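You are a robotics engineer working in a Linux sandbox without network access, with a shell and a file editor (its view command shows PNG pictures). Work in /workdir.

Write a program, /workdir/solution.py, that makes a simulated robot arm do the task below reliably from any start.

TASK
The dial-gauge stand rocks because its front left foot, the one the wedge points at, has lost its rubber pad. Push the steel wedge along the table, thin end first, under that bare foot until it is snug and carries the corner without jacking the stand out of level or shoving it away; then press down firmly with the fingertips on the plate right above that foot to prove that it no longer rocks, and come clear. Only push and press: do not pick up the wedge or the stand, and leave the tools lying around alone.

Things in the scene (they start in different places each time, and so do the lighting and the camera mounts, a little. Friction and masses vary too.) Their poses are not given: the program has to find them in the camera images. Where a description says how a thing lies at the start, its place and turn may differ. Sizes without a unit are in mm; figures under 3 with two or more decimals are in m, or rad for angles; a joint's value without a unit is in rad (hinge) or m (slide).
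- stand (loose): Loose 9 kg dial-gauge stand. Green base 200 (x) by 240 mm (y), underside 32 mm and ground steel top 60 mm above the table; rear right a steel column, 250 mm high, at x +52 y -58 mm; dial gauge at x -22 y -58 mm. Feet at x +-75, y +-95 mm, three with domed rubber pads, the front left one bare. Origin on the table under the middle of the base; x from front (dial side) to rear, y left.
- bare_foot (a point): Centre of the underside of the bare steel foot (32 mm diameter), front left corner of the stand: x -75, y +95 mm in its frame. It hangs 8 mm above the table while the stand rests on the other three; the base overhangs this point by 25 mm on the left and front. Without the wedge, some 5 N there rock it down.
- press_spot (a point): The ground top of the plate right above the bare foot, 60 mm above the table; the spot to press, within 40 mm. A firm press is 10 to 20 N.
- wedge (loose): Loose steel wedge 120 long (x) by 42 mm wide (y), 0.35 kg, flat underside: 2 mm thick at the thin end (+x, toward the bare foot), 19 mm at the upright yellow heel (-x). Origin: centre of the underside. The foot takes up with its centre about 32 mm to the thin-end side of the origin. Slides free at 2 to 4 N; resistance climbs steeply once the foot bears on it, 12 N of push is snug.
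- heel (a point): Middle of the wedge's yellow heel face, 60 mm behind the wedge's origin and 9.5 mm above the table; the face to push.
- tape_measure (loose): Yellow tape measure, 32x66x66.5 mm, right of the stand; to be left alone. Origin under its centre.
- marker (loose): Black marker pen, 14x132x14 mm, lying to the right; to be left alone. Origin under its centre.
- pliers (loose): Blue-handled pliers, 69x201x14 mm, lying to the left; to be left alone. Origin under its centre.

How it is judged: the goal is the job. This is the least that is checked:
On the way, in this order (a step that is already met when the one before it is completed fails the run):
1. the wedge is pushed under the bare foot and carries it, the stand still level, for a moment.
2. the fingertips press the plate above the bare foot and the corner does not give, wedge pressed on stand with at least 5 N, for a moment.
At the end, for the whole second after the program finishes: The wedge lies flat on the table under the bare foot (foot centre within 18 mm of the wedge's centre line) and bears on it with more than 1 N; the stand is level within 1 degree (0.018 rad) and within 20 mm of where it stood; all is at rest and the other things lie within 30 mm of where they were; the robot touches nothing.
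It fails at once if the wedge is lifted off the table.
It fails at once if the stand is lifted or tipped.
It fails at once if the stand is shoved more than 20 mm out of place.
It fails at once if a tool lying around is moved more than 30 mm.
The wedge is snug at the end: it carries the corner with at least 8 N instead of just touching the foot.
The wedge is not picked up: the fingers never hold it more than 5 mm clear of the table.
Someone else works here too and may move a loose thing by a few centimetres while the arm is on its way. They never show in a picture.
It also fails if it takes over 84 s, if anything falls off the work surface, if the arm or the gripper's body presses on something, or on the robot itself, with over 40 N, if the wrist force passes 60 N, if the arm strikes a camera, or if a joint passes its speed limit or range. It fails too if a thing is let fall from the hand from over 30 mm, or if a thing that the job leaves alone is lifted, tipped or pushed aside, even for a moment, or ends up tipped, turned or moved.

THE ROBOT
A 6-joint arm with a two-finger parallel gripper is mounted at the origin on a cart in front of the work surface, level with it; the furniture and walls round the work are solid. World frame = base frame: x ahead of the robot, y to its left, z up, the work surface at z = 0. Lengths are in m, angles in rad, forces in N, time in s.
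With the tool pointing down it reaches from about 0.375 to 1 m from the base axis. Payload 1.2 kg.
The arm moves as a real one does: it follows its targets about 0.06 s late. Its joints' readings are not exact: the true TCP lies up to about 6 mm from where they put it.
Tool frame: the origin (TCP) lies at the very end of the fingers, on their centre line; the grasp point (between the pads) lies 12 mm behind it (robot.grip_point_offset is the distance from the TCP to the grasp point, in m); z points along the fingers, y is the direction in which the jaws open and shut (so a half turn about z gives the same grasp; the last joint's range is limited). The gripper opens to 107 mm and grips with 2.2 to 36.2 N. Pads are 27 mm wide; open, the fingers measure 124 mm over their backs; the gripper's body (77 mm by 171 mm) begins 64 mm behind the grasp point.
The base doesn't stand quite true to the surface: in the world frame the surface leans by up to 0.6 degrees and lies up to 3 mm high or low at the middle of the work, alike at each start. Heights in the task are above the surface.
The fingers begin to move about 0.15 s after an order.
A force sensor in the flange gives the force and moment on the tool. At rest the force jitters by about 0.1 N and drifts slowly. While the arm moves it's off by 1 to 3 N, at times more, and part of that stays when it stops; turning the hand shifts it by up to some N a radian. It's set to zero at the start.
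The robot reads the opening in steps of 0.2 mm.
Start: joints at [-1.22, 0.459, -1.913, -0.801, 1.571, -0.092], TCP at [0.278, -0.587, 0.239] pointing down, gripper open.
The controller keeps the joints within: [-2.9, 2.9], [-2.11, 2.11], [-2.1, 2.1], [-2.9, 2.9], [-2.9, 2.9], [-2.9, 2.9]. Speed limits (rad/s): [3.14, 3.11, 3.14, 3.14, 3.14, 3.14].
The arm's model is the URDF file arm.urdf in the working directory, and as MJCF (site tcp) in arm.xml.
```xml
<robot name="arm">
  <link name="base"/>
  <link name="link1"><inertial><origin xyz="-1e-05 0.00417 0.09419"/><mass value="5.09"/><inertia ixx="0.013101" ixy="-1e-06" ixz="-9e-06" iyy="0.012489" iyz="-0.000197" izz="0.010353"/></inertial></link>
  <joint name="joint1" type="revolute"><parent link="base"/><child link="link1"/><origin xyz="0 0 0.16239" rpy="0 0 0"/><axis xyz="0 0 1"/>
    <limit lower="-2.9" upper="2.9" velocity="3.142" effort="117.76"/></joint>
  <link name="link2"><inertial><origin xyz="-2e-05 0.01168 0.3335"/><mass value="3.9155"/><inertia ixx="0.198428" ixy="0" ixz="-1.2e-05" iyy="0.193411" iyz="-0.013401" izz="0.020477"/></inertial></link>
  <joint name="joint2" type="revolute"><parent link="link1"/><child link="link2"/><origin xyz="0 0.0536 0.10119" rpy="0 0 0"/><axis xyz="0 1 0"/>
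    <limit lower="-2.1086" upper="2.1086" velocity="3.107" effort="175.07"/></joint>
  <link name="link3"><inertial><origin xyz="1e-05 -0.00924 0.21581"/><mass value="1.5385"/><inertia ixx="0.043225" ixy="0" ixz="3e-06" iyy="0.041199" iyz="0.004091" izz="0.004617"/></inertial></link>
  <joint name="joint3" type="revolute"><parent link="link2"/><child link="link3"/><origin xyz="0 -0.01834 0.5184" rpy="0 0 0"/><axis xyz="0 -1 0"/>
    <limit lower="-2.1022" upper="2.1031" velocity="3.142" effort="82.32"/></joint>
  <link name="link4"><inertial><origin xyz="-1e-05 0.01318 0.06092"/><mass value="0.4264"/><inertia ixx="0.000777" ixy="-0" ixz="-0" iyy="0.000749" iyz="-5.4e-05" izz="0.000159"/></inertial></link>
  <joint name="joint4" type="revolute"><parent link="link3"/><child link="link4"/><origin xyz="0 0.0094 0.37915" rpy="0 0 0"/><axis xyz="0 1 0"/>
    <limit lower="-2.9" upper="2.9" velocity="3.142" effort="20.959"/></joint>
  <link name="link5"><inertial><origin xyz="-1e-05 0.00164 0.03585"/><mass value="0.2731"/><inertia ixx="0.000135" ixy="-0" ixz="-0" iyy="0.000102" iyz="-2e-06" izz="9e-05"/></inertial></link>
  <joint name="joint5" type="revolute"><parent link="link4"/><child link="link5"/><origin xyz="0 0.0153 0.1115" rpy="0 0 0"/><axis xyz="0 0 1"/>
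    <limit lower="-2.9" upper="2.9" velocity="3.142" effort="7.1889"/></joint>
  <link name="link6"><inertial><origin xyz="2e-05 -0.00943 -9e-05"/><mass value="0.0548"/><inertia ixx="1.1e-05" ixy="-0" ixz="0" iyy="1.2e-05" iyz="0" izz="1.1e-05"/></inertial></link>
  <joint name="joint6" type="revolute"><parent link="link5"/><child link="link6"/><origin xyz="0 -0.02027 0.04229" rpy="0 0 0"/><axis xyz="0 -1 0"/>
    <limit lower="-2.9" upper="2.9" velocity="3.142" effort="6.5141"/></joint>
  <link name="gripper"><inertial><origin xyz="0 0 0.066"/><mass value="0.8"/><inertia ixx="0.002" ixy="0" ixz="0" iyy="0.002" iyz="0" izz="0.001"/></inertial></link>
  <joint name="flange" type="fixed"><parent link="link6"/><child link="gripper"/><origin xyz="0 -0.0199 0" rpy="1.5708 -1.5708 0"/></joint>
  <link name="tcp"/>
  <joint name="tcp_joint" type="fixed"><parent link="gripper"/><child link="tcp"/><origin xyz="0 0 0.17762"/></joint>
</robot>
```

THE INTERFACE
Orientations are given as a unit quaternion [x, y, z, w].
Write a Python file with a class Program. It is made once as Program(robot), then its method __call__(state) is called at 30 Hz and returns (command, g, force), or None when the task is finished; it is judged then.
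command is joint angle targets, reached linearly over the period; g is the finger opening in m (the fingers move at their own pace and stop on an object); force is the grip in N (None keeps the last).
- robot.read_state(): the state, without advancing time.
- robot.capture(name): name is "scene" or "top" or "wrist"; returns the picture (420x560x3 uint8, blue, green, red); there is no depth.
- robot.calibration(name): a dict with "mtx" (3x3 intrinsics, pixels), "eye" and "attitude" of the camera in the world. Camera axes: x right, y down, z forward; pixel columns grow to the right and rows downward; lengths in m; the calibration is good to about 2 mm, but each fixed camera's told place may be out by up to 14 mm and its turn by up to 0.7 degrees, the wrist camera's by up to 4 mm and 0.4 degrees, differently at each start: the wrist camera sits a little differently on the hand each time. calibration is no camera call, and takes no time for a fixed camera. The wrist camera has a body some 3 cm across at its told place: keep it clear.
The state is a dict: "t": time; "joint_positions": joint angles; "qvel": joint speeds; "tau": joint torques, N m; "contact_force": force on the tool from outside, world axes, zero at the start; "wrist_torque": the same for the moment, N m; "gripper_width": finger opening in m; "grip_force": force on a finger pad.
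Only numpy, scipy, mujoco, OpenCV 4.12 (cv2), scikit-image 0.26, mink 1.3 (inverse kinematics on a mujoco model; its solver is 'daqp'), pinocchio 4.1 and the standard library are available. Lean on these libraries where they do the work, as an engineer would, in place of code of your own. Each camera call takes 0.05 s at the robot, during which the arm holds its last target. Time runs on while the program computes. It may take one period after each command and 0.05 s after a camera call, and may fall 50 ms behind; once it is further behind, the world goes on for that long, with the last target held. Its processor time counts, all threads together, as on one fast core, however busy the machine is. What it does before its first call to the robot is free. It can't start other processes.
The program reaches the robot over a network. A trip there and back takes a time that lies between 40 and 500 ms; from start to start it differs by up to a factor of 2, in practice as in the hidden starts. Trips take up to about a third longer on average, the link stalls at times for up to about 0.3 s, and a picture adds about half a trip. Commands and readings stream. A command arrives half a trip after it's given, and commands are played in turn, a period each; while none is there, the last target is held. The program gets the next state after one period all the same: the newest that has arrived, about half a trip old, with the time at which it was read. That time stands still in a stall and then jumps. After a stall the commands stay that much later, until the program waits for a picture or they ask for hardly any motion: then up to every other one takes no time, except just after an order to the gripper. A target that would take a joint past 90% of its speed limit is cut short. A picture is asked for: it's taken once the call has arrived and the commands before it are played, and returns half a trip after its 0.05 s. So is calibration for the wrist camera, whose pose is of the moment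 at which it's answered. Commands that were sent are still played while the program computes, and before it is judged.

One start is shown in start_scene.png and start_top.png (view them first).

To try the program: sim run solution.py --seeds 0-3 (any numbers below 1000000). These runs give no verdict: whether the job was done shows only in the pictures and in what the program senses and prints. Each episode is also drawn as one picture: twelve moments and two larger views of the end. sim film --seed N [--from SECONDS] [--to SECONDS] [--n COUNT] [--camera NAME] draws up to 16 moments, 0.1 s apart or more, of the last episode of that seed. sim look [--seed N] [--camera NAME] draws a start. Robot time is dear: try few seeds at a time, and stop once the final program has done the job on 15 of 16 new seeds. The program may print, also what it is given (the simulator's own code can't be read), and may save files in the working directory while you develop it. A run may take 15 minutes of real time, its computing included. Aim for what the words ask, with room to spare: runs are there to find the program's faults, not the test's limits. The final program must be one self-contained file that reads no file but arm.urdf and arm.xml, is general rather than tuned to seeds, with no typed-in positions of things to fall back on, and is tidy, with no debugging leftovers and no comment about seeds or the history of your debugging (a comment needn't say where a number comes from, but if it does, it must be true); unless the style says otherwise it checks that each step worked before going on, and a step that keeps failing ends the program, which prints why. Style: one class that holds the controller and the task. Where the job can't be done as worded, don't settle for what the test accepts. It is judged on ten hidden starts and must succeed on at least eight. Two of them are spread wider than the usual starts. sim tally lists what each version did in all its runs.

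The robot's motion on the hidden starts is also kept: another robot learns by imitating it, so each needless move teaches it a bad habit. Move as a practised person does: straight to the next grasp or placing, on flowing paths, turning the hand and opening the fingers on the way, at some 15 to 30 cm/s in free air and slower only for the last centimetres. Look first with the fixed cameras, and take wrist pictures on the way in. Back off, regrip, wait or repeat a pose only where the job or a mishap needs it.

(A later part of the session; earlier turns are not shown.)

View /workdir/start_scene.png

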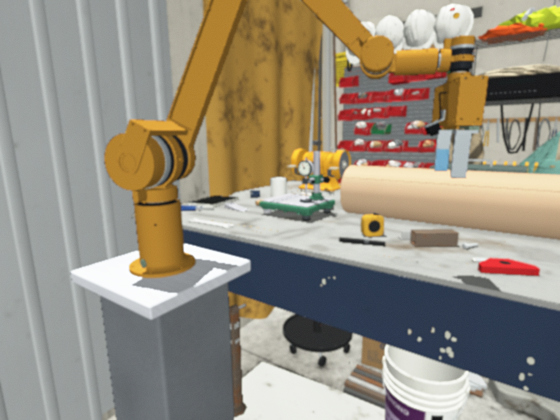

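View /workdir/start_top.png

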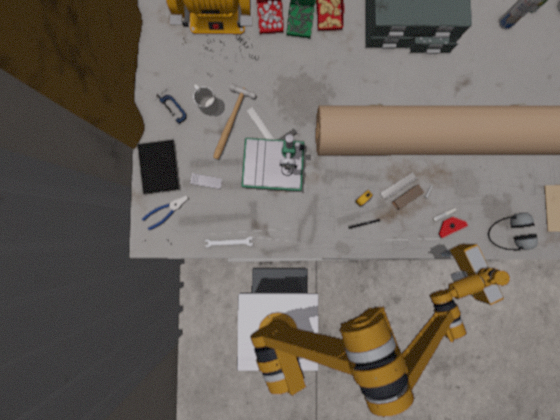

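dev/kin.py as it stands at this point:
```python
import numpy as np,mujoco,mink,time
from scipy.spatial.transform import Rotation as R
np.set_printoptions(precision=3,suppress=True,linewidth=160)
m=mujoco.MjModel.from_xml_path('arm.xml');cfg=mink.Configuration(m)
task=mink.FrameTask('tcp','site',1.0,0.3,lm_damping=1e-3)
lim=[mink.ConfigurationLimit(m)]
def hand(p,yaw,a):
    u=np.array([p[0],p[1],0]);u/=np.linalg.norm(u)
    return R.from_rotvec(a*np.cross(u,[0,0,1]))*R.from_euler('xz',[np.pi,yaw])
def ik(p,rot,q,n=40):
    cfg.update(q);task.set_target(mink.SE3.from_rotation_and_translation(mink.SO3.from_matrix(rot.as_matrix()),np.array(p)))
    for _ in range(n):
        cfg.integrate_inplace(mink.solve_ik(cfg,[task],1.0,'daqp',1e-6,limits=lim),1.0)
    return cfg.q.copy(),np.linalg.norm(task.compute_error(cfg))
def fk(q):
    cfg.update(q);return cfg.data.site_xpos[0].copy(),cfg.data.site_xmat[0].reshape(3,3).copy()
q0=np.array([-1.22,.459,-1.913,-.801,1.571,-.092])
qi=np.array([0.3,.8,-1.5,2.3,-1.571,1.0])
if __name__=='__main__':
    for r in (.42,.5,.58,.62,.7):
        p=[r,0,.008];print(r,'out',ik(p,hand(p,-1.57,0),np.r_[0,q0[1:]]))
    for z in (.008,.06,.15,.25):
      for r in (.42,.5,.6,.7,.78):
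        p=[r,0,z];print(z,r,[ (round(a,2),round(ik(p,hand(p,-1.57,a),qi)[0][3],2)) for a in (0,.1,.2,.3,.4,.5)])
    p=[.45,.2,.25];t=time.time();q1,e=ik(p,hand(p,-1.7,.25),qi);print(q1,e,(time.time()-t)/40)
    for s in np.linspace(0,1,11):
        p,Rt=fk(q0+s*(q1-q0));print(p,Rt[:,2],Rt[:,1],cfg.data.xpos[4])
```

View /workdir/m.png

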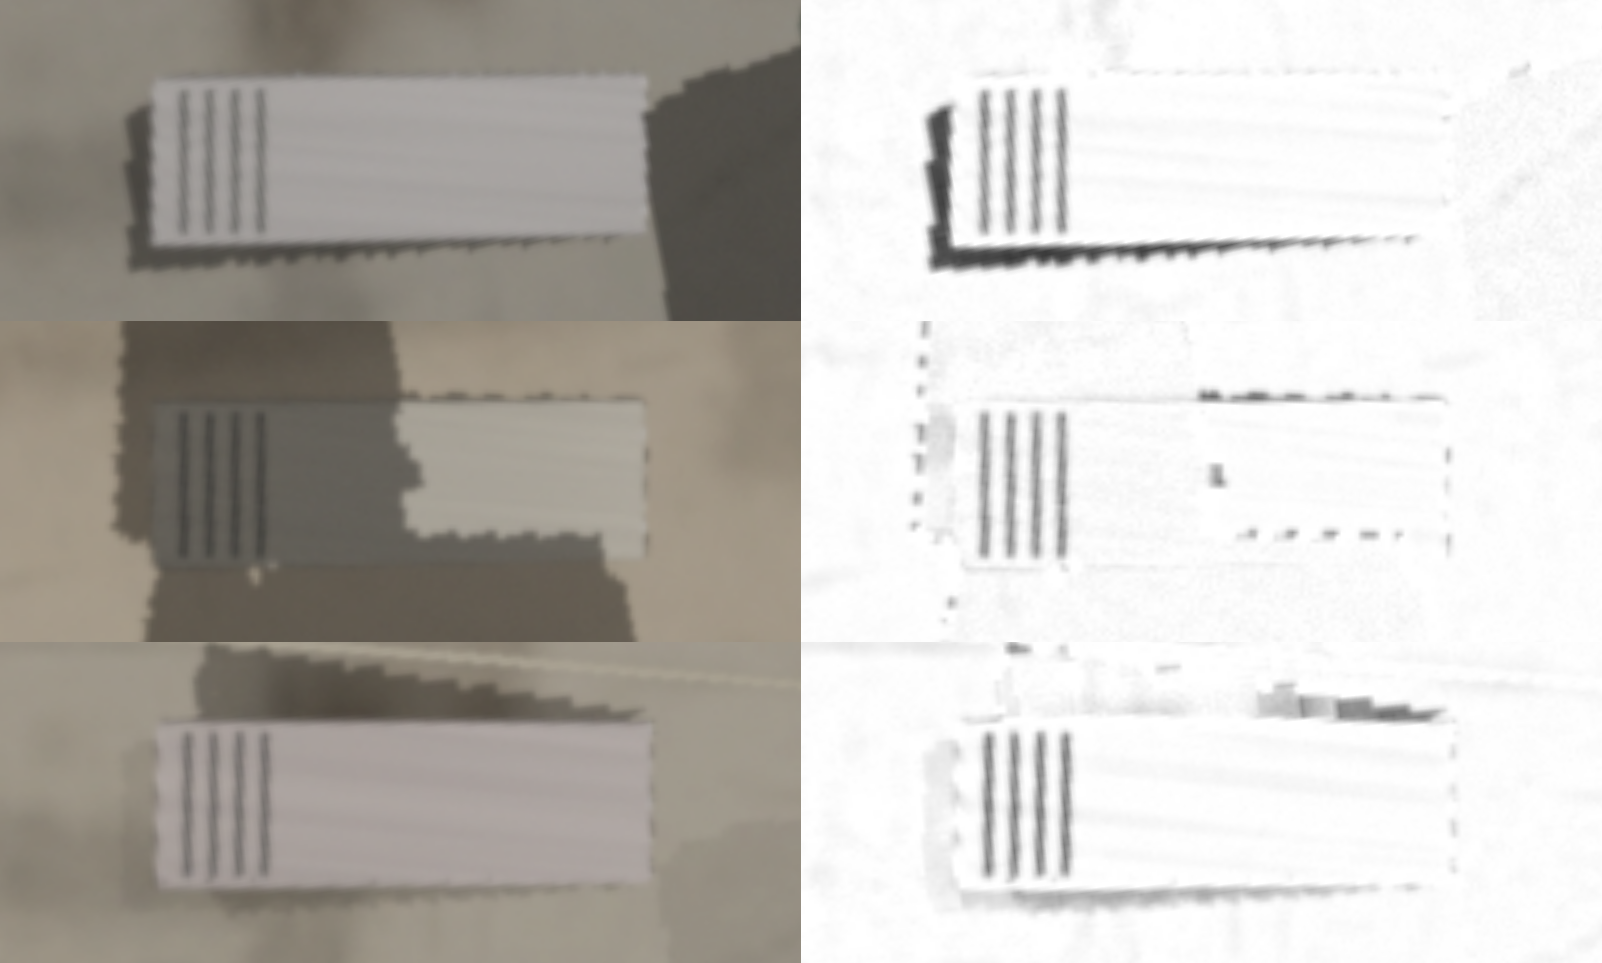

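```bash
cd /workdir; cat > solution.py <<'E'
"""Push the steel wedge under the stand's bare foot until snug, press on the corner, come clear.

Poses of things are (x, y, z, yaw). Poses of the hand are (x, y, z, yaw, lean) of the TCP: yaw is
the heading of the tool's x axis, the side with the camera; lean tips the fingers that way.
"""
import cv2
import mink
import mujoco
import numpy as np
from scipy.ndimage import uniform_filter1d
from scipy.optimize import minimize
from scipy.spatial.transform import Rotation

DT = 1 / 30

# Stand, in its own frame.
FOOT = np.array([-0.075, 0.095, 0.0])
PLATE_Z = 0.060
BASE_HALF = (0.100, 0.120)
STEEL_HALF = (0.090, 0.110)

# Wedge, in its own frame.
HEEL_X = -0.060
WEDGE_HALF = (0.060, 0.021)
TAKE_UP_X = 0.032
GROOVE_X = HEEL_X + np.array([0.007, 0.013, 0.019, 0.025])
GROOVE_HALF = 0.018

# Fingers.
OPEN = 0.107
PUSH_OPENING = 0.021        # puts a fingertip at each end of the heel, so the wedge can be steered
FINGER_HALF = 0.0135
FINGER_THICK = 0.0085
PAD = (0.013, 0.003, 0.001, 0.040)    # blue rubber: half width, thickness, near and far end behind the TCP

# Motion.
FREE_SPEED = 0.27
PUSH_SPEED = 0.05
ACCEL = 0.6
OVERVIEW_Z = 0.20
HOVER_Z = 0.05
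PUSH_Z = 0.009
LANDING_GAP = 0.007
LAST_STRETCH = 0.040        # travel that is left at the picture taken during the push
PRESS_LEAN = 0.3            # keeps the wrist motor away from the stand's column

# Forces.
SNUG_RISE = 11.0            # on top of the 2 to 4 N of free sliding
PRESS_FORCE = 15.0
BUMP_FORCE = 20.0

ATTEMPTS = 3


class StepFailed(Exception):
    """A step did not work."""


def turn(yaw):
    c, s = np.cos(yaw), np.sin(yaw)
    return np.array([[c, -s, 0], [s, c, 0], [0, 0, 1]])


def place(pose, points):
    """Points given in the frame of a pose, in the world."""
    return np.asarray(points) @ turn(pose[3]).T + pose[:3]


def relative(pose, point):
    """A world point in the frame of a pose."""
    return (point[:3] - pose[:3]) @ turn(pose[3])


def shifted(pose, x=0.0, y=0.0, z=0.0, yaw=0.0):
    return np.r_[place(pose, [x, y, z]), pose[3] + yaw]


def bezier(*knots):
    u = np.linspace(0, 1, 80)[:, None, None]
    rows = np.array(knots, float)[None]
    while rows.shape[1] > 1:
        rows = (1 - u) * rows[:, :-1] + u * rows[:, 1:]
    return rows[:, 0]


def timed(rows, points, speed):
    """Resample rows, one per period, so that points are passed at speed, from rest to rest."""
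    step = np.linalg.norm(np.diff(points, axis=0), axis=1) + 1e-7
    v = np.broadcast_to(speed, len(rows)).copy()
    v[[0, -1]] = 0
    for i in range(1, len(v)):
        v[i] = min(v[i], np.sqrt(v[i - 1] ** 2 + 2 * ACCEL * step[i - 1]))
    for i in range(len(v) - 2, -1, -1):
        v[i] = min(v[i], np.sqrt(v[i + 1] ** 2 + 2 * ACCEL * step[i]))
    at = np.r_[0, np.cumsum(2 * step / (v[:-1] + v[1:]))]
    ticks = np.arange(-2 * DT, at[-1] + 3 * DT, DT)
    samples = np.column_stack([np.interp(ticks, at, column) for column in rows.T])
    return uniform_filter1d(samples, 5, axis=0, mode="nearest")


def attitude(hand):
    """Tool rotation for a hand pose. The fingers point down, and outward as far as it takes to keep
    the inward-folded wrist away from the forearm when the hand is high or far from the base."""
    x, y, z, yaw, lean = hand
    radius, azimuth = np.hypot(x, y), np.arctan2(y, x)
    need = 1.8 * (radius - 0.61) + 1.3 * z - lean * np.cos(yaw - azimuth)
    outward = np.logaddexp(0, 25 * need) / 25
    tilt = Rotation.from_rotvec(outward * np.array([y, -x, 0]) / radius)
    return (tilt * Rotation.from_euler("xyz", [np.pi, -lean, yaw])).as_matrix()


def lowest_corner(hand, opening):
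    """How far the lowest corner of the fingertips lies below the TCP."""
    return np.abs(attitude(hand)[2, :2]) @ [FINGER_HALF, opening / 2 + FINGER_THICK]


def steer(wedge, foot, reserve):
    """Wedge poses along an arc and then a straight line, up to where the foot takes up.

    The arc is the gentlest that leaves a straight run of reserve. It turns about a point far enough
    along the wedge for both fingertips to stay on the heel. Also returns the straight run's length.
    """
    fx, fy, _ = relative(wedge, foot)
    side = 1.0 if fy > 0 else -1.0
    plan = None
    for radius in np.geomspace(0.6, 0.06, 25):
        pivot = max(WEDGE_HALF[0] - 0.24 * radius, -0.01)
        dx, dy = fx - pivot, abs(fy) - radius
        if np.hypot(dx, dy) <= radius:
            continue
        angle = np.arctan2(dy, dx) + np.arcsin(radius / np.hypot(dx, dy))
        straight = np.sqrt(dx ** 2 + dy ** 2 - radius ** 2) + pivot - TAKE_UP_X
        if straight > 0:
            plan = radius, pivot, angle, straight
        if straight >= reserve:
            break
    if plan is None:
        raise StepFailed("the wedge lies too far off the foot to be steered under it")
    radius, pivot, angle, straight = plan
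    poses = [shifted(shifted(wedge, pivot + radius * np.sin(a), side * radius * (1 - np.cos(a)), yaw=side * a), -pivot)
             for a in np.linspace(0, angle, 2 + int(angle * radius / 0.001))]
    poses += [shifted(poses[-1], x) for x in np.linspace(0, straight, 2 + int(straight / 0.001))[1:]]
    return np.array(poses), straight


def wedge_top(x):
    return 0.0105 - x * 17 / 120


def segments(pairs, spacing):
    """Points along straight segments, each with its segment's direction: rows of six."""
    rows = []
    for a, b in np.array(pairs, float):
        length = np.linalg.norm(b - a)
        along = np.linspace(0.05, 0.95, max(int(length / spacing), 2))[:, None]
        rows.append(np.hstack([a + along * (b - a), np.tile((b - a) / length, (len(along), 1))]))
    return np.vstack(rows)


def outline(half, height, spacing):
    corners = [(i * half[0], j * half[1], height(i * half[0])) for i, j in ((1, 1), (-1, 1), (-1, -1), (1, -1))]
    return segments(list(zip(corners, corners[1:] + corners[:1])), spacing)


class View:
    """One picture with its camera: finds the stand, the wedge and the finger pads by their edges."""

    def __init__(self, picture, mtx, eye, rotation):
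        self.picture = picture.astype(np.float32)
        self.projection = mtx @ rotation.T
        self.eye = eye

    def project(self, points):
        h = (points - self.eye) @ self.projection.T
        return h[:, :2] / h[:, 2:]

    def search(self, feature, pattern, size, guess, reach, spread, res):
        """Best match of a pattern lying in the plane of guess, within reach and spread of it."""
        k = int(size / res)
        n = np.round(np.array(reach) / res).astype(int) + k
        corner = place(guess, [*(-n * res), 0])
        warp = self.projection @ np.c_[turn(guess[3])[:, :2] * res, corner - self.eye]
        flat = cv2.warpPerspective(feature, warp, tuple(2 * n + 1), flags=cv2.INTER_LINEAR | cv2.WARP_INVERSE_MAP)
        grid = np.mgrid[-k:k + 1, -k:k + 1][::-1] * res
        matches = []
        for yaw in np.arange(-spread, spread + 0.01, 0.05):
            template = pattern(*np.tensordot(turn(-yaw)[:2, :2], grid, 1))
            template = (template / template[template > 0].sum()).astype(np.float32)
            _, score, _, at = cv2.minMaxLoc(cv2.matchTemplate(flat, template, cv2.TM_CCORR))
            matches.append((score, *((np.array(at) + k - n) * res), yaw))
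        score, x, y, yaw = max(matches)
        return shifted(guess, x, y, yaw=yaw), score

    def fit(self, feature, model, response, pose, blurs, step):
        """Refine a pose by maximising response(left, middle, right) across the model's segments."""
        uv = self.project(place(pose, model[:, :3]))
        seen = ((uv > 5) & (uv < np.array(feature.shape[1::-1]) - 6)).all(axis=1)
        if seen.sum() < 20:
            return pose, 0.0
        along = self.project(place(pose, model[:, :3] + 1e-3 * model[:, 3:])) - uv
        across = along[:, ::-1] * [1, -1] / np.linalg.norm(along, axis=1)[:, None]
        for blur in blurs:
            image = cv2.GaussianBlur(feature, (0, 0), blur)
            offsets = np.array([1, 0, -1])[:, None, None] * across * (blur + 0.6)

            def cost(change):
                at = self.project(place(pose + change * step, model[:, :3])) + offsets
                samples = cv2.remap(image, at.astype(np.float32), None, cv2.INTER_CUBIC)
                return -response(*samples)[seen].mean()

            best = minimize(cost, np.zeros(4), method="Nelder-Mead",
                            options=dict(initial_simplex=blur * np.eye(5, 4, -1), xatol=0.05 * blur, fatol=1.0))
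            pose = pose + best.x * step
        return pose, -best.fun

    def stand(self, guess, reach, spread, close):
        """The stand, by the green rim round its steel top. Its height is fitted only from close by."""
        def rim(x, y):
            outside = np.maximum(abs(x) - BASE_HALF[0], abs(y) - BASE_HALF[1]) + 0.005
            return np.exp(-(outside / 0.005) ** 2) - 0.45 * np.exp(-(outside / 0.011) ** 2)

        blue, green, red = cv2.split(self.picture)
        greenness = np.clip((green - 0.3 * blue - 0.7 * red) / (green + 20) / 0.25, 0, 1)
        pose, _ = self.search(greenness, rim, 0.165, shifted(guess, z=PLATE_Z), reach, spread, 0.004)
        pose = shifted(pose, z=-PLATE_Z)
        if close:
            return self.fit(greenness, outline(STEEL_HALF, lambda x: PLATE_Z, 0.004),
                            lambda left, middle, right: right - left, pose, (2.5, 0.8), [1e-3, 1e-3, 2e-3, 0.01])
        return self.fit(greenness, outline(np.add(STEEL_HALF, BASE_HALF) / 2, lambda x: PLATE_Z - 0.003, 0.006),
                        lambda left, middle, right: middle - (left + right) / 2, pose, (0.9,), [3e-3, 3e-3, 0, 0.02])

    def wedge(self, guess, reach, spread):
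        """The wedge: found by the four dark grooves near its heel, refined by these and its outline."""
        centre = GROOVE_X.mean()

        def grooves(x, y):
            lines = np.exp(-((x[..., None] + centre - GROOVE_X) / 0.0012) ** 2).sum(axis=-1) * (abs(y) < GROOVE_HALF)
            face = (x + centre > HEEL_X + 0.002) & (x < 0.018) & (abs(y) < WEDGE_HALF[1] - 0.001)
            return face * (lines - lines[face].mean())

        grey = self.picture.mean(axis=2) + 10
        darkness = np.clip(np.log(cv2.morphologyEx(grey, cv2.MORPH_CLOSE, np.ones((5, 5))) / grey) / 0.2, 0, 1)
        pose, score = self.search(darkness, grooves, 0.027, shifted(guess, centre, z=wedge_top(centre)),
                                  reach, spread, 0.001)
        pose = shifted(pose, -centre, z=-wedge_top(centre))

        edges = outline(WEDGE_HALF, wedge_top, 0.002)
        lines = segments([[(x, s * GROOVE_HALF, wedge_top(x)) for s in (-1, 1)] for x in GROOVE_X], 0.0025)
        is_groove = np.arange(len(edges) + len(lines)) >= len(edges)
        slope = np.sqrt(sum(cv2.Sobel(self.picture, -1, *d, scale=0.25) ** 2 for d in ((1, 0), (0, 1))).sum(axis=2))
        contrast = cv2.GaussianBlur(slope, (0, 0), 2.5) + 3

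        def response(left, middle, right):
            edge = np.linalg.norm(left[:, :3] - right[:, :3], axis=1)
            groove = (left + right - 2 * middle)[:, :3].mean(axis=1) * 1.5
            return np.where(is_groove, groove, edge) / np.maximum(middle[:, 3], 3)

        pose, _ = self.fit(np.dstack([self.picture, contrast]), np.vstack([edges, lines]), response,
                           pose, (1.3, 0.6), [1e-3, 1e-3, 2e-3, 0.015])
        return pose, score

    def pads(self, opening):
        """For a view in the tool frame: how far the blue finger pads appear from where they are."""
        half, thick, near, far = PAD
        pairs = []
        for side in (1, -1):
            face, back = side * opening / 2, side * (opening / 2 + thick)
            chain = [(-half, face, -far), (-half, face, -near), (half, face, -near)][::side]
            seam = [(half, back, -near), (half, back, -far), (0, back, -far)][::side]
            pairs += [*zip(chain, chain[1:]), *zip(seam, seam[1:])]
        blue, _, red = cv2.split(self.picture)
        blueness = np.clip((blue - red) / (blue + 20) / 0.2, 0, 1)
        pose, score = self.fit(blueness, segments(pairs, 0.001), lambda left, middle, right: left - right,
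                               np.zeros(4), (4.0, 1.0), [5e-4, 5e-4, 5e-4, 0.002])
        return pose[:3], score


class Program:
    """The task is one generator that yields once per control period."""

    def __init__(self, robot):
        cv2.setNumThreads(1)
        self.robot = robot
        model = mujoco.MjModel.from_xml_path("arm.xml")
        self.arm = mink.Configuration(model)
        self.limits = [mink.ConfigurationLimit(model)]
        self.pose_task = mink.FrameTask("tcp", "site", 1.0, 0.3)
        self.point_task = mink.FrameTask("tcp", "site", 1.0, 0.0)
        self.wrist_task = mink.PostureTask(model, np.array([0, 0, 0, 1.0, 1.0, 1.0]))
        self.state = self.q = self.hand = None
        self.mtx = self.mount_eye = self.mount_rotation = None
        self.stand = self.stand_from_top = self.wedge = None
        self.opening = OPEN
        self.steps = self.task()

    def __call__(self, state):
        self.state = state
        try:
            next(self.steps)
        except StopIteration:
            return None
        return self.q, self.opening, 20.0

    # Kinematics and motion

    def tool(self, q):
        self.arm.update(q)
        frame = self.arm.get_transform_frame_to_world("tcp", "site")
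        return frame.translation(), frame.rotation().as_matrix()

    def solve(self, tasks, q, rounds):
        self.arm.update(q)
        for _ in range(rounds):
            self.arm.integrate_inplace(mink.solve_ik(self.arm, tasks, 1.0, "daqp", 1e-6, limits=self.limits), 1.0)
        return self.arm.q.copy()

    def joints(self, hand, q, rounds=2):
        rotation = mink.SO3.from_matrix(attitude(hand))
        self.pose_task.set_target(mink.SE3.from_rotation_and_translation(rotation, hand[:3]))
        return self.solve([self.pose_task], q, rounds)

    def command(self, hand):
        self.hand = hand
        self.q = self.joints(hand, self.q)

    def tcp(self):
        return self.tool(self.state["joint_positions"])[0]

    def force(self):
        return np.array(self.state["contact_force"])

    def follow(self, path, speed, guarded=True):
        """Move the hand along a path. Returns the forces felt on the way."""
        forces = []
        for hand in timed(path, path * [1, 1, 1, 0.05, 0.1], speed):
            forces.append(self.force())
            if guarded and np.linalg.norm(forces[-1] - forces[0]) > BUMP_FORCE:
                raise StepFailed("the hand ran into something")
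            self.command(hand)
            yield
        return np.array(forces)

    def swing_in(self, hand):
        """From the start to a hand pose, arching over the stand's column. The wrist folds inward on
        the way: the arm can't point the fingers down this near the base otherwise."""
        start = self.q
        folded = np.array([np.arctan2(hand[1], hand[0]), 0.6, -1.6, 2.3, -np.pi / 2, -np.pi / 2])
        end = self.joints(hand, folded, 15)
        ends = np.array([[np.hypot(*p[:2]), np.arctan2(p[1], p[0]), p[2]] for p in (self.tool(start)[0], hand)])
        u = np.linspace(0, 1, 300)
        radius, azimuth, z = (ends[0] + u[:, None] * (ends[1] - ends[0])).T
        points = np.c_[radius * np.cos(azimuth), radius * np.sin(azimuth), z + 0.15 * np.sin(np.pi * u)]
        for *point, share in timed(np.c_[points, u], points, FREE_SPEED):
            self.point_task.set_target(mink.SE3.from_translation(np.array(point)))
            self.wrist_task.set_target(start + share * (end - start))
            self.q = self.solve([self.point_task, self.wrist_task], self.q, 2)
            yield
        self.hand = hand

    def bear_on(self, direction, zero, goal, stiffness, limit):
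        """Creep along direction until the force against it, counted from zero, has reached goal.

        Readings come late, so the target leads the last reading by no more than the travel that
        would bring the force to goal at the given stiffness. Returns rows of travel and force.
        """
        start, travel, record = self.hand, 0.0, []
        while True:
            felt = (zero - self.force()) @ direction
            reached = (self.tcp() - start[:3]) @ direction
            record.append((reached, felt))
            if len(record) > 3 and np.mean(record[-3:], axis=0)[1] >= goal:
                return np.array(record)
            if travel > limit:
                raise StepFailed("no resistance where it was expected")
            room = reached + (goal - felt) / stiffness - travel
            travel += np.clip(room / 0.12, 0.0003, 0.015) * DT
            self.command(start + np.r_[travel * direction, 0, 0])
            yield

    def hold(self, seconds):
        for _ in range(round(seconds / DT)):
            yield

    # Looking

    def top_view(self):
        camera = self.robot.calibration("top")
        return View(self.robot.capture("top"), camera["mtx"], camera["eye"],
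                    Rotation.from_quat(camera["attitude"]).as_matrix())

    def wrist_picture(self):
        picture = self.robot.capture("wrist")
        self.state = self.robot.read_state()
        return picture

    def wrist_view(self, picture):
        position, rotation = self.tool(self.state["joint_positions"])
        return View(picture, self.mtx, position + rotation @ self.mount_eye, rotation @ self.mount_rotation)

    def first_look(self):
        """Ask how the wrist camera sits on the hand, and find the stand with the top camera."""
        self.q = np.array(self.state["joint_positions"])
        position, rotation = self.tool(self.q)
        camera = self.robot.calibration("wrist")
        self.mtx = camera["mtx"]
        self.mount_eye = rotation.T @ (camera["eye"] - position)
        self.mount_rotation = rotation.T @ Rotation.from_quat(camera["attitude"]).as_matrix()
        for _ in range(ATTEMPTS):
            stand, score = self.top_view().stand(np.array([0.6, 0, 0, 0]), (0.25, 0.4), 0.8, close=False)
            self.note("top", stand, score)
            if score > 0.02:
                self.stand = self.stand_from_top = stand
                return
        raise StepFailed("the top camera does not show the stand")

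    def note(self, *a):
        pass

    def overview_pose(self, height):
        """Where the wrist camera sees the stand's corner and, between the open fingers, the wedge."""
        hand = np.r_[shifted(self.stand, FOOT[0] + 0.025, FOOT[1] + 0.10, height, -np.pi / 2), 0]
        for _ in range(3):
            aim = hand[:3] + attitude(hand)[:, 2] * height
            hand[:2] += (place(self.stand, FOOT + [0.025, 0.10, 0]) - aim)[:2]
        return hand

    def overview(self):
        """Find the stand and the wedge in one wrist picture."""
        picture = self.wrist_picture()
        if self.state["gripper_width"] > OPEN - 0.005:
            offset, score = View(picture, self.mtx, self.mount_eye, self.mount_rotation).pads(self.state["gripper_width"])
            self.note("pads", offset, score)
            if score > 0.3 and np.linalg.norm(offset) < 0.007:
                self.mount_eye = self.mount_eye - offset
        view = self.wrist_view(picture)
        stand, score = view.stand(self.stand, (0.08, 0.08), 0.35, close=True)
        self.note("stand", stand, score)
        if score < 0.25 or abs(stand[2]) > 0.02:
            raise StepFailed("the wrist camera does not show the stand")
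        self.stand = stand
        self.see_wedge(view, shifted(stand, FOOT[0], FOOT[1] + 0.13, yaw=-np.pi / 2), (0.13, 0.12), 0.8)

    def see_wedge(self, view, guess, reach, spread):
        wedge, score = view.wedge(guess, reach, spread)
        self.note("wedge", wedge, score, wedge - guess)
        if score < 0.3:
            raise StepFailed("the wrist camera does not show the wedge")
        self.wedge = wedge

    # The job

    def behind(self, wedge, gap=0.0, sideways=0.0):
        """The hand pose with the fingertips at the heel of a wedge pose, or a gap behind it."""
        hand = np.r_[shifted(wedge, HEEL_X - FINGER_HALF - gap, sideways), 0]
        hand[2] += max(PUSH_Z, 0.005 + lowest_corner(hand, PUSH_OPENING))
        return hand

    def hover_pose(self):
        return self.behind(self.wedge, LANDING_GAP) + [0, 0, HOVER_Z - PUSH_Z, 0, 0]

    def approach(self):
        """Come down to just above the place behind the heel, and check that nothing has moved."""
        self.opening = PUSH_OPENING
        hover = self.hover_pose()
        yield from self.follow(bezier(self.hand, hover + [0, 0, 0.05, 0, 0], hover), FREE_SPEED)
        picture = self.wrist_picture()
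        before = self.wedge
        self.see_wedge(self.wrist_view(picture), before, (0.06, 0.06), 0.4)
        stand, score = self.top_view().stand(self.stand_from_top, (0.07, 0.07), 0.3, close=False)
        self.note("top2", stand - self.stand_from_top, score)

    def push(self):
        """Land behind the heel, steer the wedge onto the foot's line and drive it in until snug."""
        foot = place(self.stand, FOOT)
        poses, straight = steer(self.wedge, foot, LAST_STRETCH)
        self.note("plan", relative(self.wedge, foot), poses[-1][3] - poses[0][3], straight)
        poses = poses[:max(len(poses) - int(LAST_STRETCH / 0.001), 2)]
        landing = self.behind(self.wedge, LANDING_GAP)
        down = bezier(self.hand, self.hover_pose(), landing, landing, self.behind(self.wedge))
        path = np.vstack([down, [self.behind(pose) for pose in poses[1:]]])
        yield from self.follow(path, PUSH_SPEED + 2 * (path[:, 2] - landing[2]).clip(0))

        table = self.wedge[2]
        self.see_wedge(self.wrist_view(self.wrist_picture()), poses[-1], (0.03, 0.03), 0.3)
        self.wedge[2] = table
        sideways = relative(self.wedge, self.hand)[1]
        self.note("mid", relative(self.wedge, self.hand), relative(self.wedge, foot))
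        poses, straight = steer(self.wedge, foot, 0.012)
        path = np.vstack([self.hand, [self.behind(pose, sideways=sideways) for pose in poses[3:-7]]])
        forces = yield from self.follow(path, 0.6 * PUSH_SPEED)

        ahead = turn(self.hand[3])[:, 0]
        record = yield from self.bear_on(ahead, np.median(forces[-12:], axis=0), SNUG_RISE, 5000.0, 0.025)
        self.note("snug", record[-1])
        yield from self.hold(0.3)
        self.wedge = shifted(poses[-8], record[-1, 0])

    def press(self):
        """Press on the plate above the foot and check that the corner does not give."""
        self.opening = 0.0
        spot = np.r_[place(self.stand, FOOT + [0, 0, PLATE_Z]), self.hand[3], PRESS_LEAN]
        spot[:3] += FINGER_HALF * turn(spot[3])[:, 0]
        spot[2] += lowest_corner(spot, 0.0)
        back = np.r_[shifted(self.hand, -0.02), 0]
        up = np.array([0, 0, 1.0, 0, 0])
        path = bezier(self.hand, back, back + 0.14 * up, spot + 0.06 * up, spot + 0.004 * up)
        to_go = np.linalg.norm(path[:, :3] - spot[:3], axis=1)
        forces = yield from self.follow(path, np.minimum(FREE_SPEED, 0.01 + 4 * to_go), guarded=False)
        record = yield from self.bear_on(-up[:3], np.median(forces[-5:], axis=0), PRESS_FORCE - 1, 15000.0, 0.016)
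        self.note("press", record[-1], record[record[:, 1] < 2][-1])
        yield from self.hold(0.8)

    def come_clear(self):
        above = np.r_[shifted(self.hand, -0.05, z=0.10), self.hand[4]]
        yield from self.follow(bezier(self.hand, self.hand + [0, 0, 0.05, 0, 0], above), FREE_SPEED, guarded=False)

    def task(self):
        try:
            self.first_look()
            yield from self.swing_in(self.overview_pose(OVERVIEW_Z))
            self.overview()
            yield from self.approach()
            yield from self.push()
            yield from self.press()
            yield from self.come_clear()
        except StepFailed as failure:
            print("Giving up:", failure)
E
cat > dev/t1.py <<'E'
import sys;sys.path[:0]=['dev','.']
from solution import *
import pickle,glob,time
from kin import fk
np.set_printoptions(precision=4,suppress=True,linewidth=200)
def view(im,c): return View(im,c['mtx'],c['eye'],Rotation.from_quat(c['attitude']).as_matrix())
out=[]
def T(n,f):
    t=time.process_time();r=f();print(n,r[0],round(float(r[1]),3),'%.2fs'%(time.process_time()-t));return r[0]
cv2.setNumThreads(1)
def pads(im,c,st):
    p,Rt=fk(st['joint_positions']);v=View(im,c['mtx'],Rt.T@(c['eye']-p),Rt.T@Rotation.from_quat(c['attitude']).as_matrix())
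    w=st['gripper_width'];o=T('pads',lambda:v.pads(w))
    big=cv2.resize(im,None,fx=4,fy=4,interpolation=cv2.INTER_CUBIC)
    h,t,n,f=PAD
    for s in (1,-1):
        a,b=s*w/2,s*(w/2+t)
        uv=v.project(np.array([(-h,a,-f),(-h,a,-n),(h,a,-n),(h,b,-n),(h,b,-f),(0,b,-f)])+o)
        cv2.polylines(big,[((uv+.5)*4-.5).round().astype(np.int32)],False,(0,0,255))
    out.append(np.hstack([big[940:1460,680:920],big[940:1460,1700:2120]]))
for f in sorted(glob.glob('dev/ex_*.pkl')):
    P,L=pickle.load(open(f,'rb'));print(f)
    for i in (0,2,4): S=T('top',lambda:view(*P[i][1:3]).stand(np.array([.6,0,0,0.]),(.25,.4),.8,False))
    v=view(*P[1][1:3]);S=T('st',lambda:v.stand(S,(.08,.08),.35,True))
    W=T('w1',lambda:v.wedge(shifted(S,FOOT[0],FOOT[1]+.13,yaw=-np.pi/2),(.13,.12),.8))
    W=T('w2',lambda:view(*P[3][1:3]).wedge(W,(.06,.06),.4))
    pads(*P[1][1:4])
D=pickle.load(open(sorted(glob.glob('dev/probe_*.pkl'))[0],'rb'));pads(*D['wrist'],D['state'])
cv2.imwrite('m.png',np.vstack([np.hstack(out[:2]),np.hstack(out[2:])]))
c=D['top'][1]
for s in range(40):
    r=view(cv2.imread(f'dev/top/{s}.png'),c).stand(np.array([.6,0,0,0.]),(.25,.4),.8,False);print(s,r[0].round(3),round(float(r[1]),3),end=' | ' if s%3<2 else '\n')
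E
python dev/t1.py
```

View /workdir/m.png

```text
dev/ex_1799217296319.pkl
top [ 0.5355 -0.1694  0.     -0.0221] 0.208 0.09s
top [ 0.5357 -0.1723  0.     -0.0291] 0.132 0.07s
top [ 0.5359 -0.1697  0.     -0.0281] 0.217 0.07s
st [ 0.5422 -0.157   0.0029 -0.0279] 0.809 0.06s
w1 [ 0.4693  0.0707 -0.0014 -1.4044] 0.759 0.20s
w2 [ 0.4691  0.0698 -0.0011 -1.4024] 0.742 0.09s
pads [ 0.0061 -0.0095  0.021 ] 0.197 0.07s
dev/ex_1799217297927.pkl
top [ 0.6293 -0.0006  0.      0.2187] 0.304 0.07s
top [ 0.6293 -0.0005  0.      0.2183] 0.29 0.07s
top [ 0.6293 -0.0006  0.      0.2187] 0.302 0.07s
st [ 0.6469 -0.016   0.0017  0.2222] 0.854 0.06s
w1 [ 0.5105  0.2046 -0.0047 -1.3776] 0.683 0.18s
w2 [ 0.5091  0.2039 -0.009  -1.3806] 0.688 0.13s
pads [-0.0056  0.007  -0.0209] 0.157 0.06s
dev/ex_1799217298861.pkl
top [ 0.5053 -0.1749  0.     -0.1158] 0.216 0.07s
top [ 0.5054 -0.1747  0.     -0.1183] 0.134 0.07s
top [ 0.5053 -0.1749  0.     -0.1144] 0.214 0.07s
st [ 0.523  -0.173   0.0028 -0.1186] 0.882 0.05s
w1 [ 0.4476  0.0707 -0.0049 -1.5736] 0.767 0.17s
w2 [ 0.4468  0.07   -0.0027 -1.5733] 0.745 0.09s
pads [-0.0067  0.0089 -0.0365] 0.236 0.10s
pads [ 0.001  -0.0091  0.021 ] 0.19 0.06s
0 [ 0.558 -0.001  0.    -0.337] 0.256 | 1 [0.674 0.01  0.    0.233] 0.282 | 2 [ 0.503 -0.195  0.    -0.26 ] 0.23
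3 [ 0.562 -0.086  0.     0.014] 0.245 | 4 [ 0.581 -0.067  0.    -0.269] 0.277 | 5 [ 0.527 -0.084  0.    -0.158] 0.227
6 [ 0.564 -0.136  0.    -0.144] 0.211 | 7 [ 0.611 -0.013  0.    -0.194] 0.258 | 8 [0.629 0.071 0.    0.147] 0.248
9 [ 0.601 -0.118  0.     0.103] 0.254 | 10 [ 0.569 -0.138  0.    -0.227] 0.191 | 11 [ 0.502 -0.185  0.    -0.336] 0.248
12 [ 0.556 -0.09   0.    -0.266] 0.241 | 13 [ 0.629  0.007  0.    -0.17 ] 0.236 | 14 [ 0.591  0.06   0.    -0.226] 0.23
15 [ 0.538  0.022  0.    -0.308] 0.246 | 16 [ 0.57  -0.029  0.    -0.135] 0.231 | 17 [ 0.598  0.047  0.    -0.087] 0.18
18 [ 0.499 -0.094  0.    -0.286] 0.217 | 19 [ 0.506  0.048  0.    -0.289] 0.176 | 20 [ 0.557 -0.125  0.    -0.012] 0.23
21 [ 0.572  0.006  0.    -0.312] 0.23 | 22 [ 0.546 -0.034  0.     0.027] 0.197 | 23 [ 0.488  0.033  0.    -0.303] 0.261
24 [ 0.587 -0.112  0.    -0.048] 0.255 | 25 [ 0.535 -0.144  0.    -0.146] 0.199 | 26 [ 0.558 -0.205  0.     0.078] 0.219
27 [ 0.572  0.01   0.    -0.172] 0.257 | 28 [ 0.518 -0.023  0.    -0.301] 0.279 | 29 [ 0.495 -0.136  0.    -0.188] 0.226
30 [ 0.529 -0.136  0.    -0.007] 0.252 | 31 [ 0.56  -0.224  0.    -0.069] 0.255 | 32 [ 0.494 -0.163  0.    -0.149] 0.262
33 [ 0.542 -0.153  0.    -0.185] 0.282 | 34 [ 0.564 -0.011  0.     0.069] 0.186 | 35 [ 0.591 -0.008  0.     0.21 ] 0.198
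36 [ 0.513 -0.128  0.    -0.099] 0.217 | 37 [0.656 0.04  0.    0.052] 0.279 | 38 [ 0.537 -0.168  0.     0.03 ] 0.234
39 [ 0.526 -0.114  0.    -0.147] 0.259 |
```

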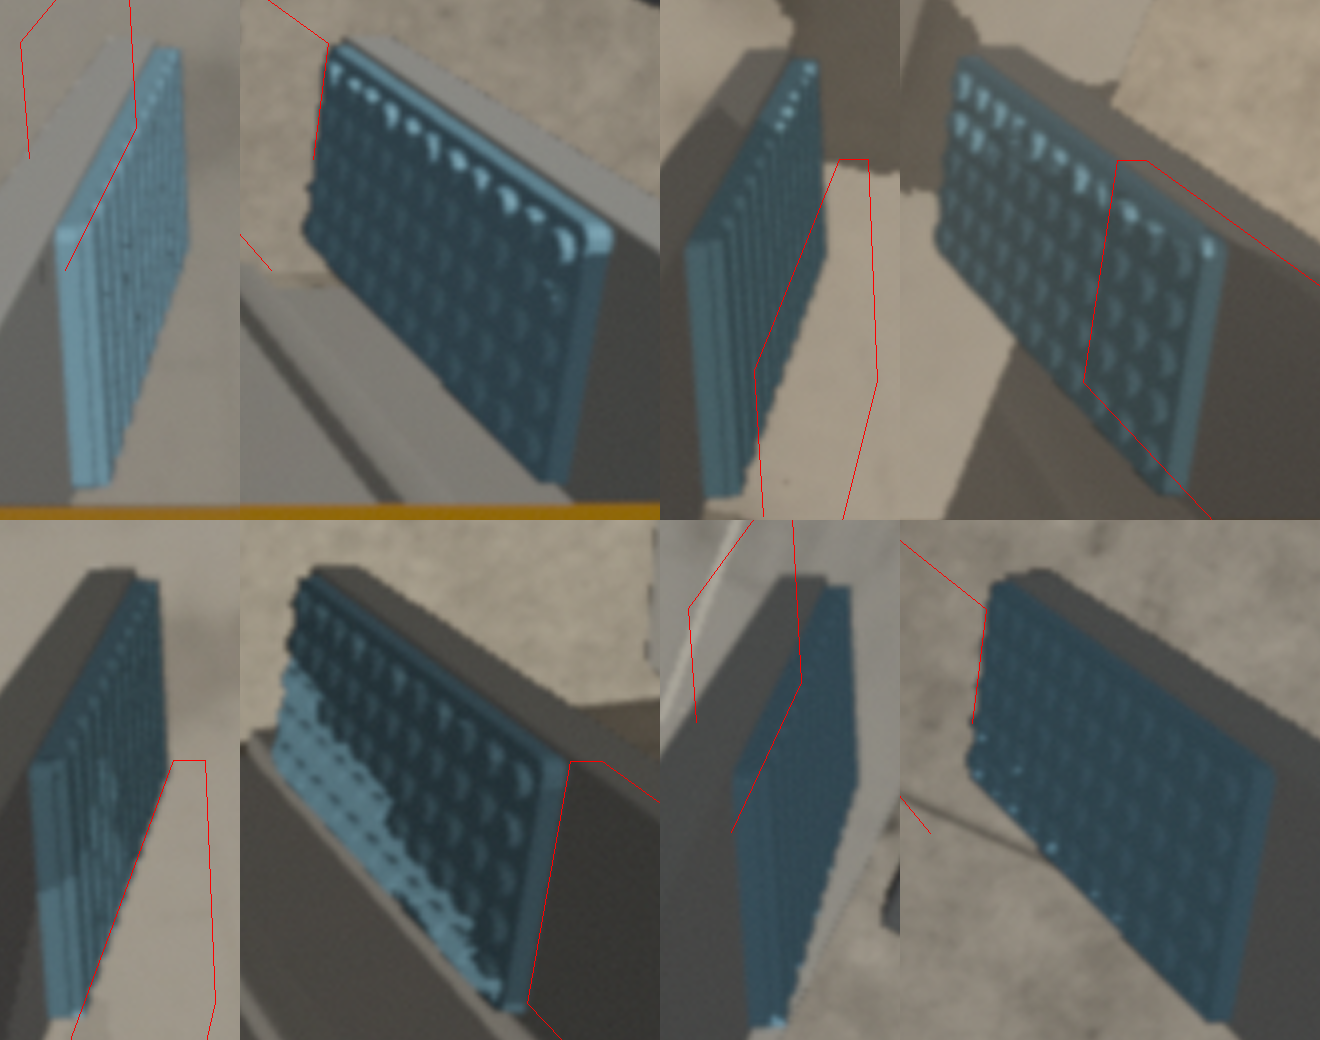

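```bash
cd /workdir; python - <<'E'
s=open('solution.py').read()
s=s.replace("lambda left, middle, right: left - right,\n                               np.zeros(4)","lambda left, middle, right: right - left,\n                               np.zeros(4)")
s=s.replace("HOVER_Z = 0.05","HOVER_Z = 0.06")
s=s.replace("return self.behind(self.wedge, LANDING_GAP) + [0, 0, HOVER_Z - PUSH_Z, 0, 0]","return np.r_[shifted(self.wedge, HEEL_X + 0.005, z=HOVER_Z), 0]")
s=s.replace("bezier(self.hand, self.hover_pose(), landing, landing,","bezier(self.hand, landing + [0, 0, 0.04, 0, 0], landing, landing,")
s=s.replace("bezier(self.hand, hover + [0, 0, 0.05, 0, 0], hover)","bezier(self.hand, hover)")
open('solution.py','w').write(s)
E
python dev/t1.py | grep pads
```

View /workdir/m.png

```text
pads [ 0.0006  0.0013 -0.0032] 0.652 0.04s
pads [-0.001  -0.0009 -0.0067] 0.552 0.04s
pads [-0.0013 -0.0016 -0.002 ] 0.623 0.04s
pads [-0.002   0.0017 -0.0035] 0.608 0.03s
```

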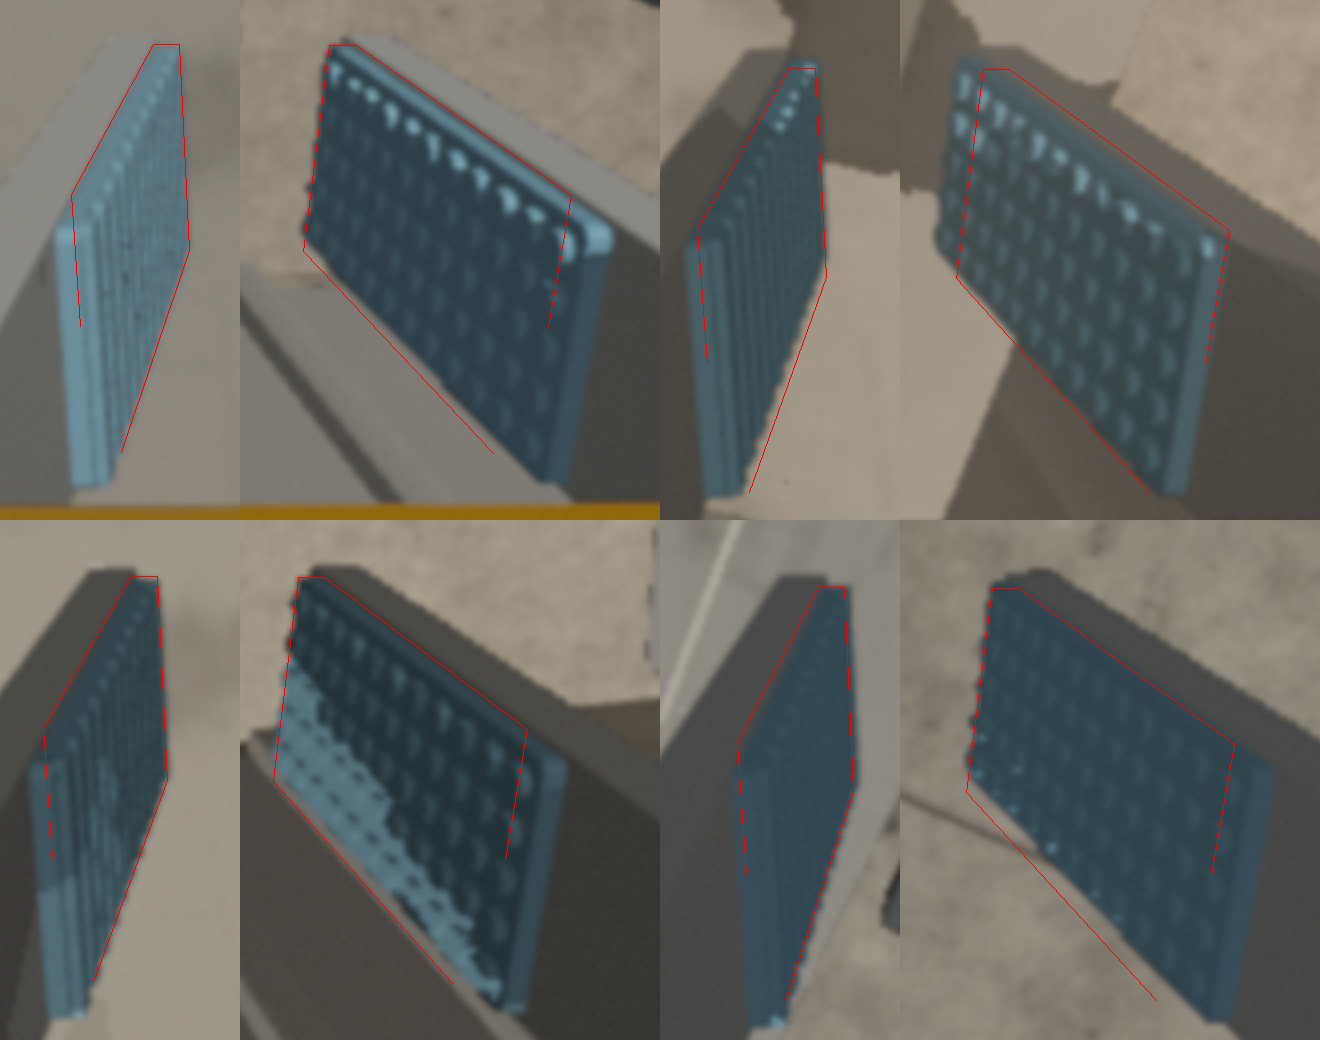

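```bash
cd /workdir; cat > dev/t3.py <<'E'
import sys;sys.path[:0]=['dev','.']
import solution
from solution import *
import pickle,glob,itertools
from kin import fk
np.set_printoptions(precision=2,suppress=True,linewidth=200)
V=[]
def add(im,c,st):
    p,Rt=fk(st['joint_positions']);V.append((View(im,c['mtx'],Rt.T@(c['eye']-p),Rt.T@Rotation.from_quat(c['attitude']).as_matrix()),st['gripper_width']))
for f in sorted(glob.glob('dev/ex_*.pkl')): add(*pickle.load(open(f,'rb'))[0][1][1:4])
D=pickle.load(open(sorted(glob.glob('dev/probe_*.pkl'))[0],'rb'));add(*D['wrist'],D['state'])
res=[]
for P in itertools.product((.012,.0125,.013),(.0025,.003,.0035),(0,.001),(.045,.046,.047,.048)):
    solution.PAD=P;r=[v.pads(w) for v,w in V];res.append((np.mean([x[1] for x in r]),P,(np.array([x[0] for x in r])*1e3).round(1).tolist()))
for r in sorted(res)[::-1][:6]:print(r)
E
python dev/t3.py
cat > dev/mk.py <<'E'
src=open('/workdir/solution.py').read()
src+='''

import pickle, time, sys
np.set_printoptions(precision=4, suppress=True, linewidth=200)
_P = Program
class _Robot:
    def __init__(s, r, log): s.r, s.log = r, log
    def __getattr__(s, n): return getattr(s.r, n)
    def capture(s, n):
        im = s.r.capture(n); s.log.append((n, im, s.r.calibration(n) if n != "wrist" else None, s.r.read_state())); return im
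class Program(_P):
    def __init__(self, robot):
        self.pics, self.rows, self.notes = [], [], []
        super().__init__(_Robot(robot, self.pics))
    def note(self, *a):
        self.notes.append((self.state["t"], *a)); print("%.2f" % self.state["t"], *[round(float(x), 4) if np.isscalar(x) and not isinstance(x, str) else x for x in a])
    def __call__(self, state):
        out = super().__call__(state)
        fr, g = [], self.steps
        while g is not None and getattr(g, "gi_frame", None): fr.append(g.gi_code.co_name); g = g.gi_yieldfrom
        self.rows.append((state, self.q.copy(), None if self.hand is None else self.hand.copy(), "/".join(fr[1:])))
        if out is None:
            name = "/workdir/dev/log_%d.pkl" % (time.time() * 1e4 % 1e10)
            pickle.dump(dict(pics=self.pics, rows=self.rows, notes=self.notes, cam=(self.mtx, self.mount_eye, self.mount_rotation)), open(name, "wb")); print(name)
        return out
'''
open('/workdir/dev/logged.py','w').write(src)
E
```

```text
(np.float64(0.8330585360527039), (0.012, 0.003, 0.001, 0.046), [[1.1, 1.2, -3.2], [-0.8, -1.7, -2.3], [-0.9, -1.6, -2.0], [-1.3, 2.2, -2.7]])
(np.float64(0.8330136090517044), (0.012, 0.003, 0, 0.045), [[1.1, 1.2, -4.2], [-0.7, -1.7, -3.3], [-0.9, -1.5, -3.0], [-1.3, 2.2, -3.7]])
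(np.float64(0.8247229754924774), (0.012, 0.0035, 0.001, 0.045), [[0.8, 1.4, -3.2], [-1.1, -1.6, -2.2], [-1.2, -1.5, -1.9], [-1.6, 2.3, -2.7]])
(np.float64(0.823170930147171), (0.012, 0.003, 0.001, 0.045), [[1.1, 1.2, -3.8], [-0.7, -1.7, -2.9], [-0.9, -1.6, -2.6], [-1.3, 2.2, -3.4]])
(np.float64(0.818428710103035), (0.012, 0.003, 0.001, 0.047), [[1.0, 1.2, -2.6], [-0.8, -1.7, -1.4], [-0.9, -1.6, -1.3], [-1.3, 2.2, -2.0]])
(np.float64(0.8183179050683975), (0.012, 0.003, 0, 0.046), [[1.0, 1.2, -3.6], [-0.8, -1.7, -2.5], [-0.9, -1.6, -2.3], [-1.3, 2.2, -3.0]])
```

```bash
cd /workdir; sed -i 's/^PAD = (0.013, 0.003, 0.001, 0.040)/PAD = (0.012, 0.003, 0.0035, 0.0485)/' solution.py; python dev/mk.py; sim run dev/logged.py --seeds 0,12
```

```text
seed 0: ran (43.68 s, 0.08 s of it while the program computed)
  peaks (forces smoothed over 0.04 s; joint_speed as a share of its limit): {'wrist_N': 14.25, 'joint_speed': 0.31}
  printed:
    0.00 top [ 0.5577 -0.001   0.     -0.3368] 0.2554
    4.72 pads [-0.0014  0.0022 -0.0001] 0.8384
    4.72 stand [ 0.5564 -0.001   0.0018 -0.3248] 0.8209
    4.72 wedge [ 0.5918  0.2758 -0.0035 -1.8001] 0.6989 [ 0.0347  0.0397 -0.0053  0.0955]
    6.53 wedge [ 0.5904  0.2736 -0.0009 -1.8036] 0.5831 [-0.0015 -0.0021  0.0026 -0.0036]
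    6.53 top2 [-0.0001  0.0003  0.      0.0006] 0.2542
    6.53 plan [ 0.1736 -0.0356  0.0027] -0.2569 0.0503
    10.21 wedge [ 0.5501  0.1758 -0.0035 -2.0546] 0.6693 [ 0.0008 -0.0002 -0.0026  0.0059]
    10.21 mid [-0.0733 -0.0004  0.009 ] [ 0.0717 -0.0012  0.0027]
    28.26 snug [ 0.0093 11.1292]
    40.38 press [ 0.0075 14.0253] [0.0068 1.8967]
    /workdir/dev/log_2179327542.pkl
seed 12: ran (41.58 s, 0.12 s of it while the program computed)
  peaks (forces smoothed over 0.04 s; joint_speed as a share of its limit): {'wrist_N': 15.03, 'joint_speed': 0.36}
  printed:
    0.00 top [ 0.5443 -0.102   0.     -0.2429] 0.2791
    4.69 pads [ 0.002   0.0007 -0.0019] 0.8217
    4.69 stand [ 0.5497 -0.1132  0.0016 -0.2331] 0.8192
    4.69 wedge [ 0.5227  0.1355 -0.0042 -1.9532] 0.6779 [-0.006   0.0124 -0.0058 -0.1493]
    6.46 wedge [ 0.5221  0.1342 -0.0039 -1.9544] 0.6877 [-0.0006 -0.0013  0.0002 -0.0012]
    6.46 top2 [-0. -0.  0. -0.] 0.2805
    6.46 plan [0.1364 0.0298 0.0055] 0.3065 0.0445
    9.72 wedge [ 0.5045  0.0687 -0.0054 -1.6451] 0.6473 [ 0.0003  0.0008 -0.0014  0.0027]
    9.72 mid [-0.0727 -0.0001  0.009 ] [ 0.0723 -0.0005  0.0055]
    27.44 snug [ 0.0075 11.0276]
    38.15 press [ 0.0068 13.9791] [0.0063 1.3926]
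    /workdir/dev/log_2179233969.pkl
seed 0 drawn, picture: /workdir/pics/film_7_0.png
seed 12 drawn, picture: /workdir/pics/film_7_12.png
2 run
```

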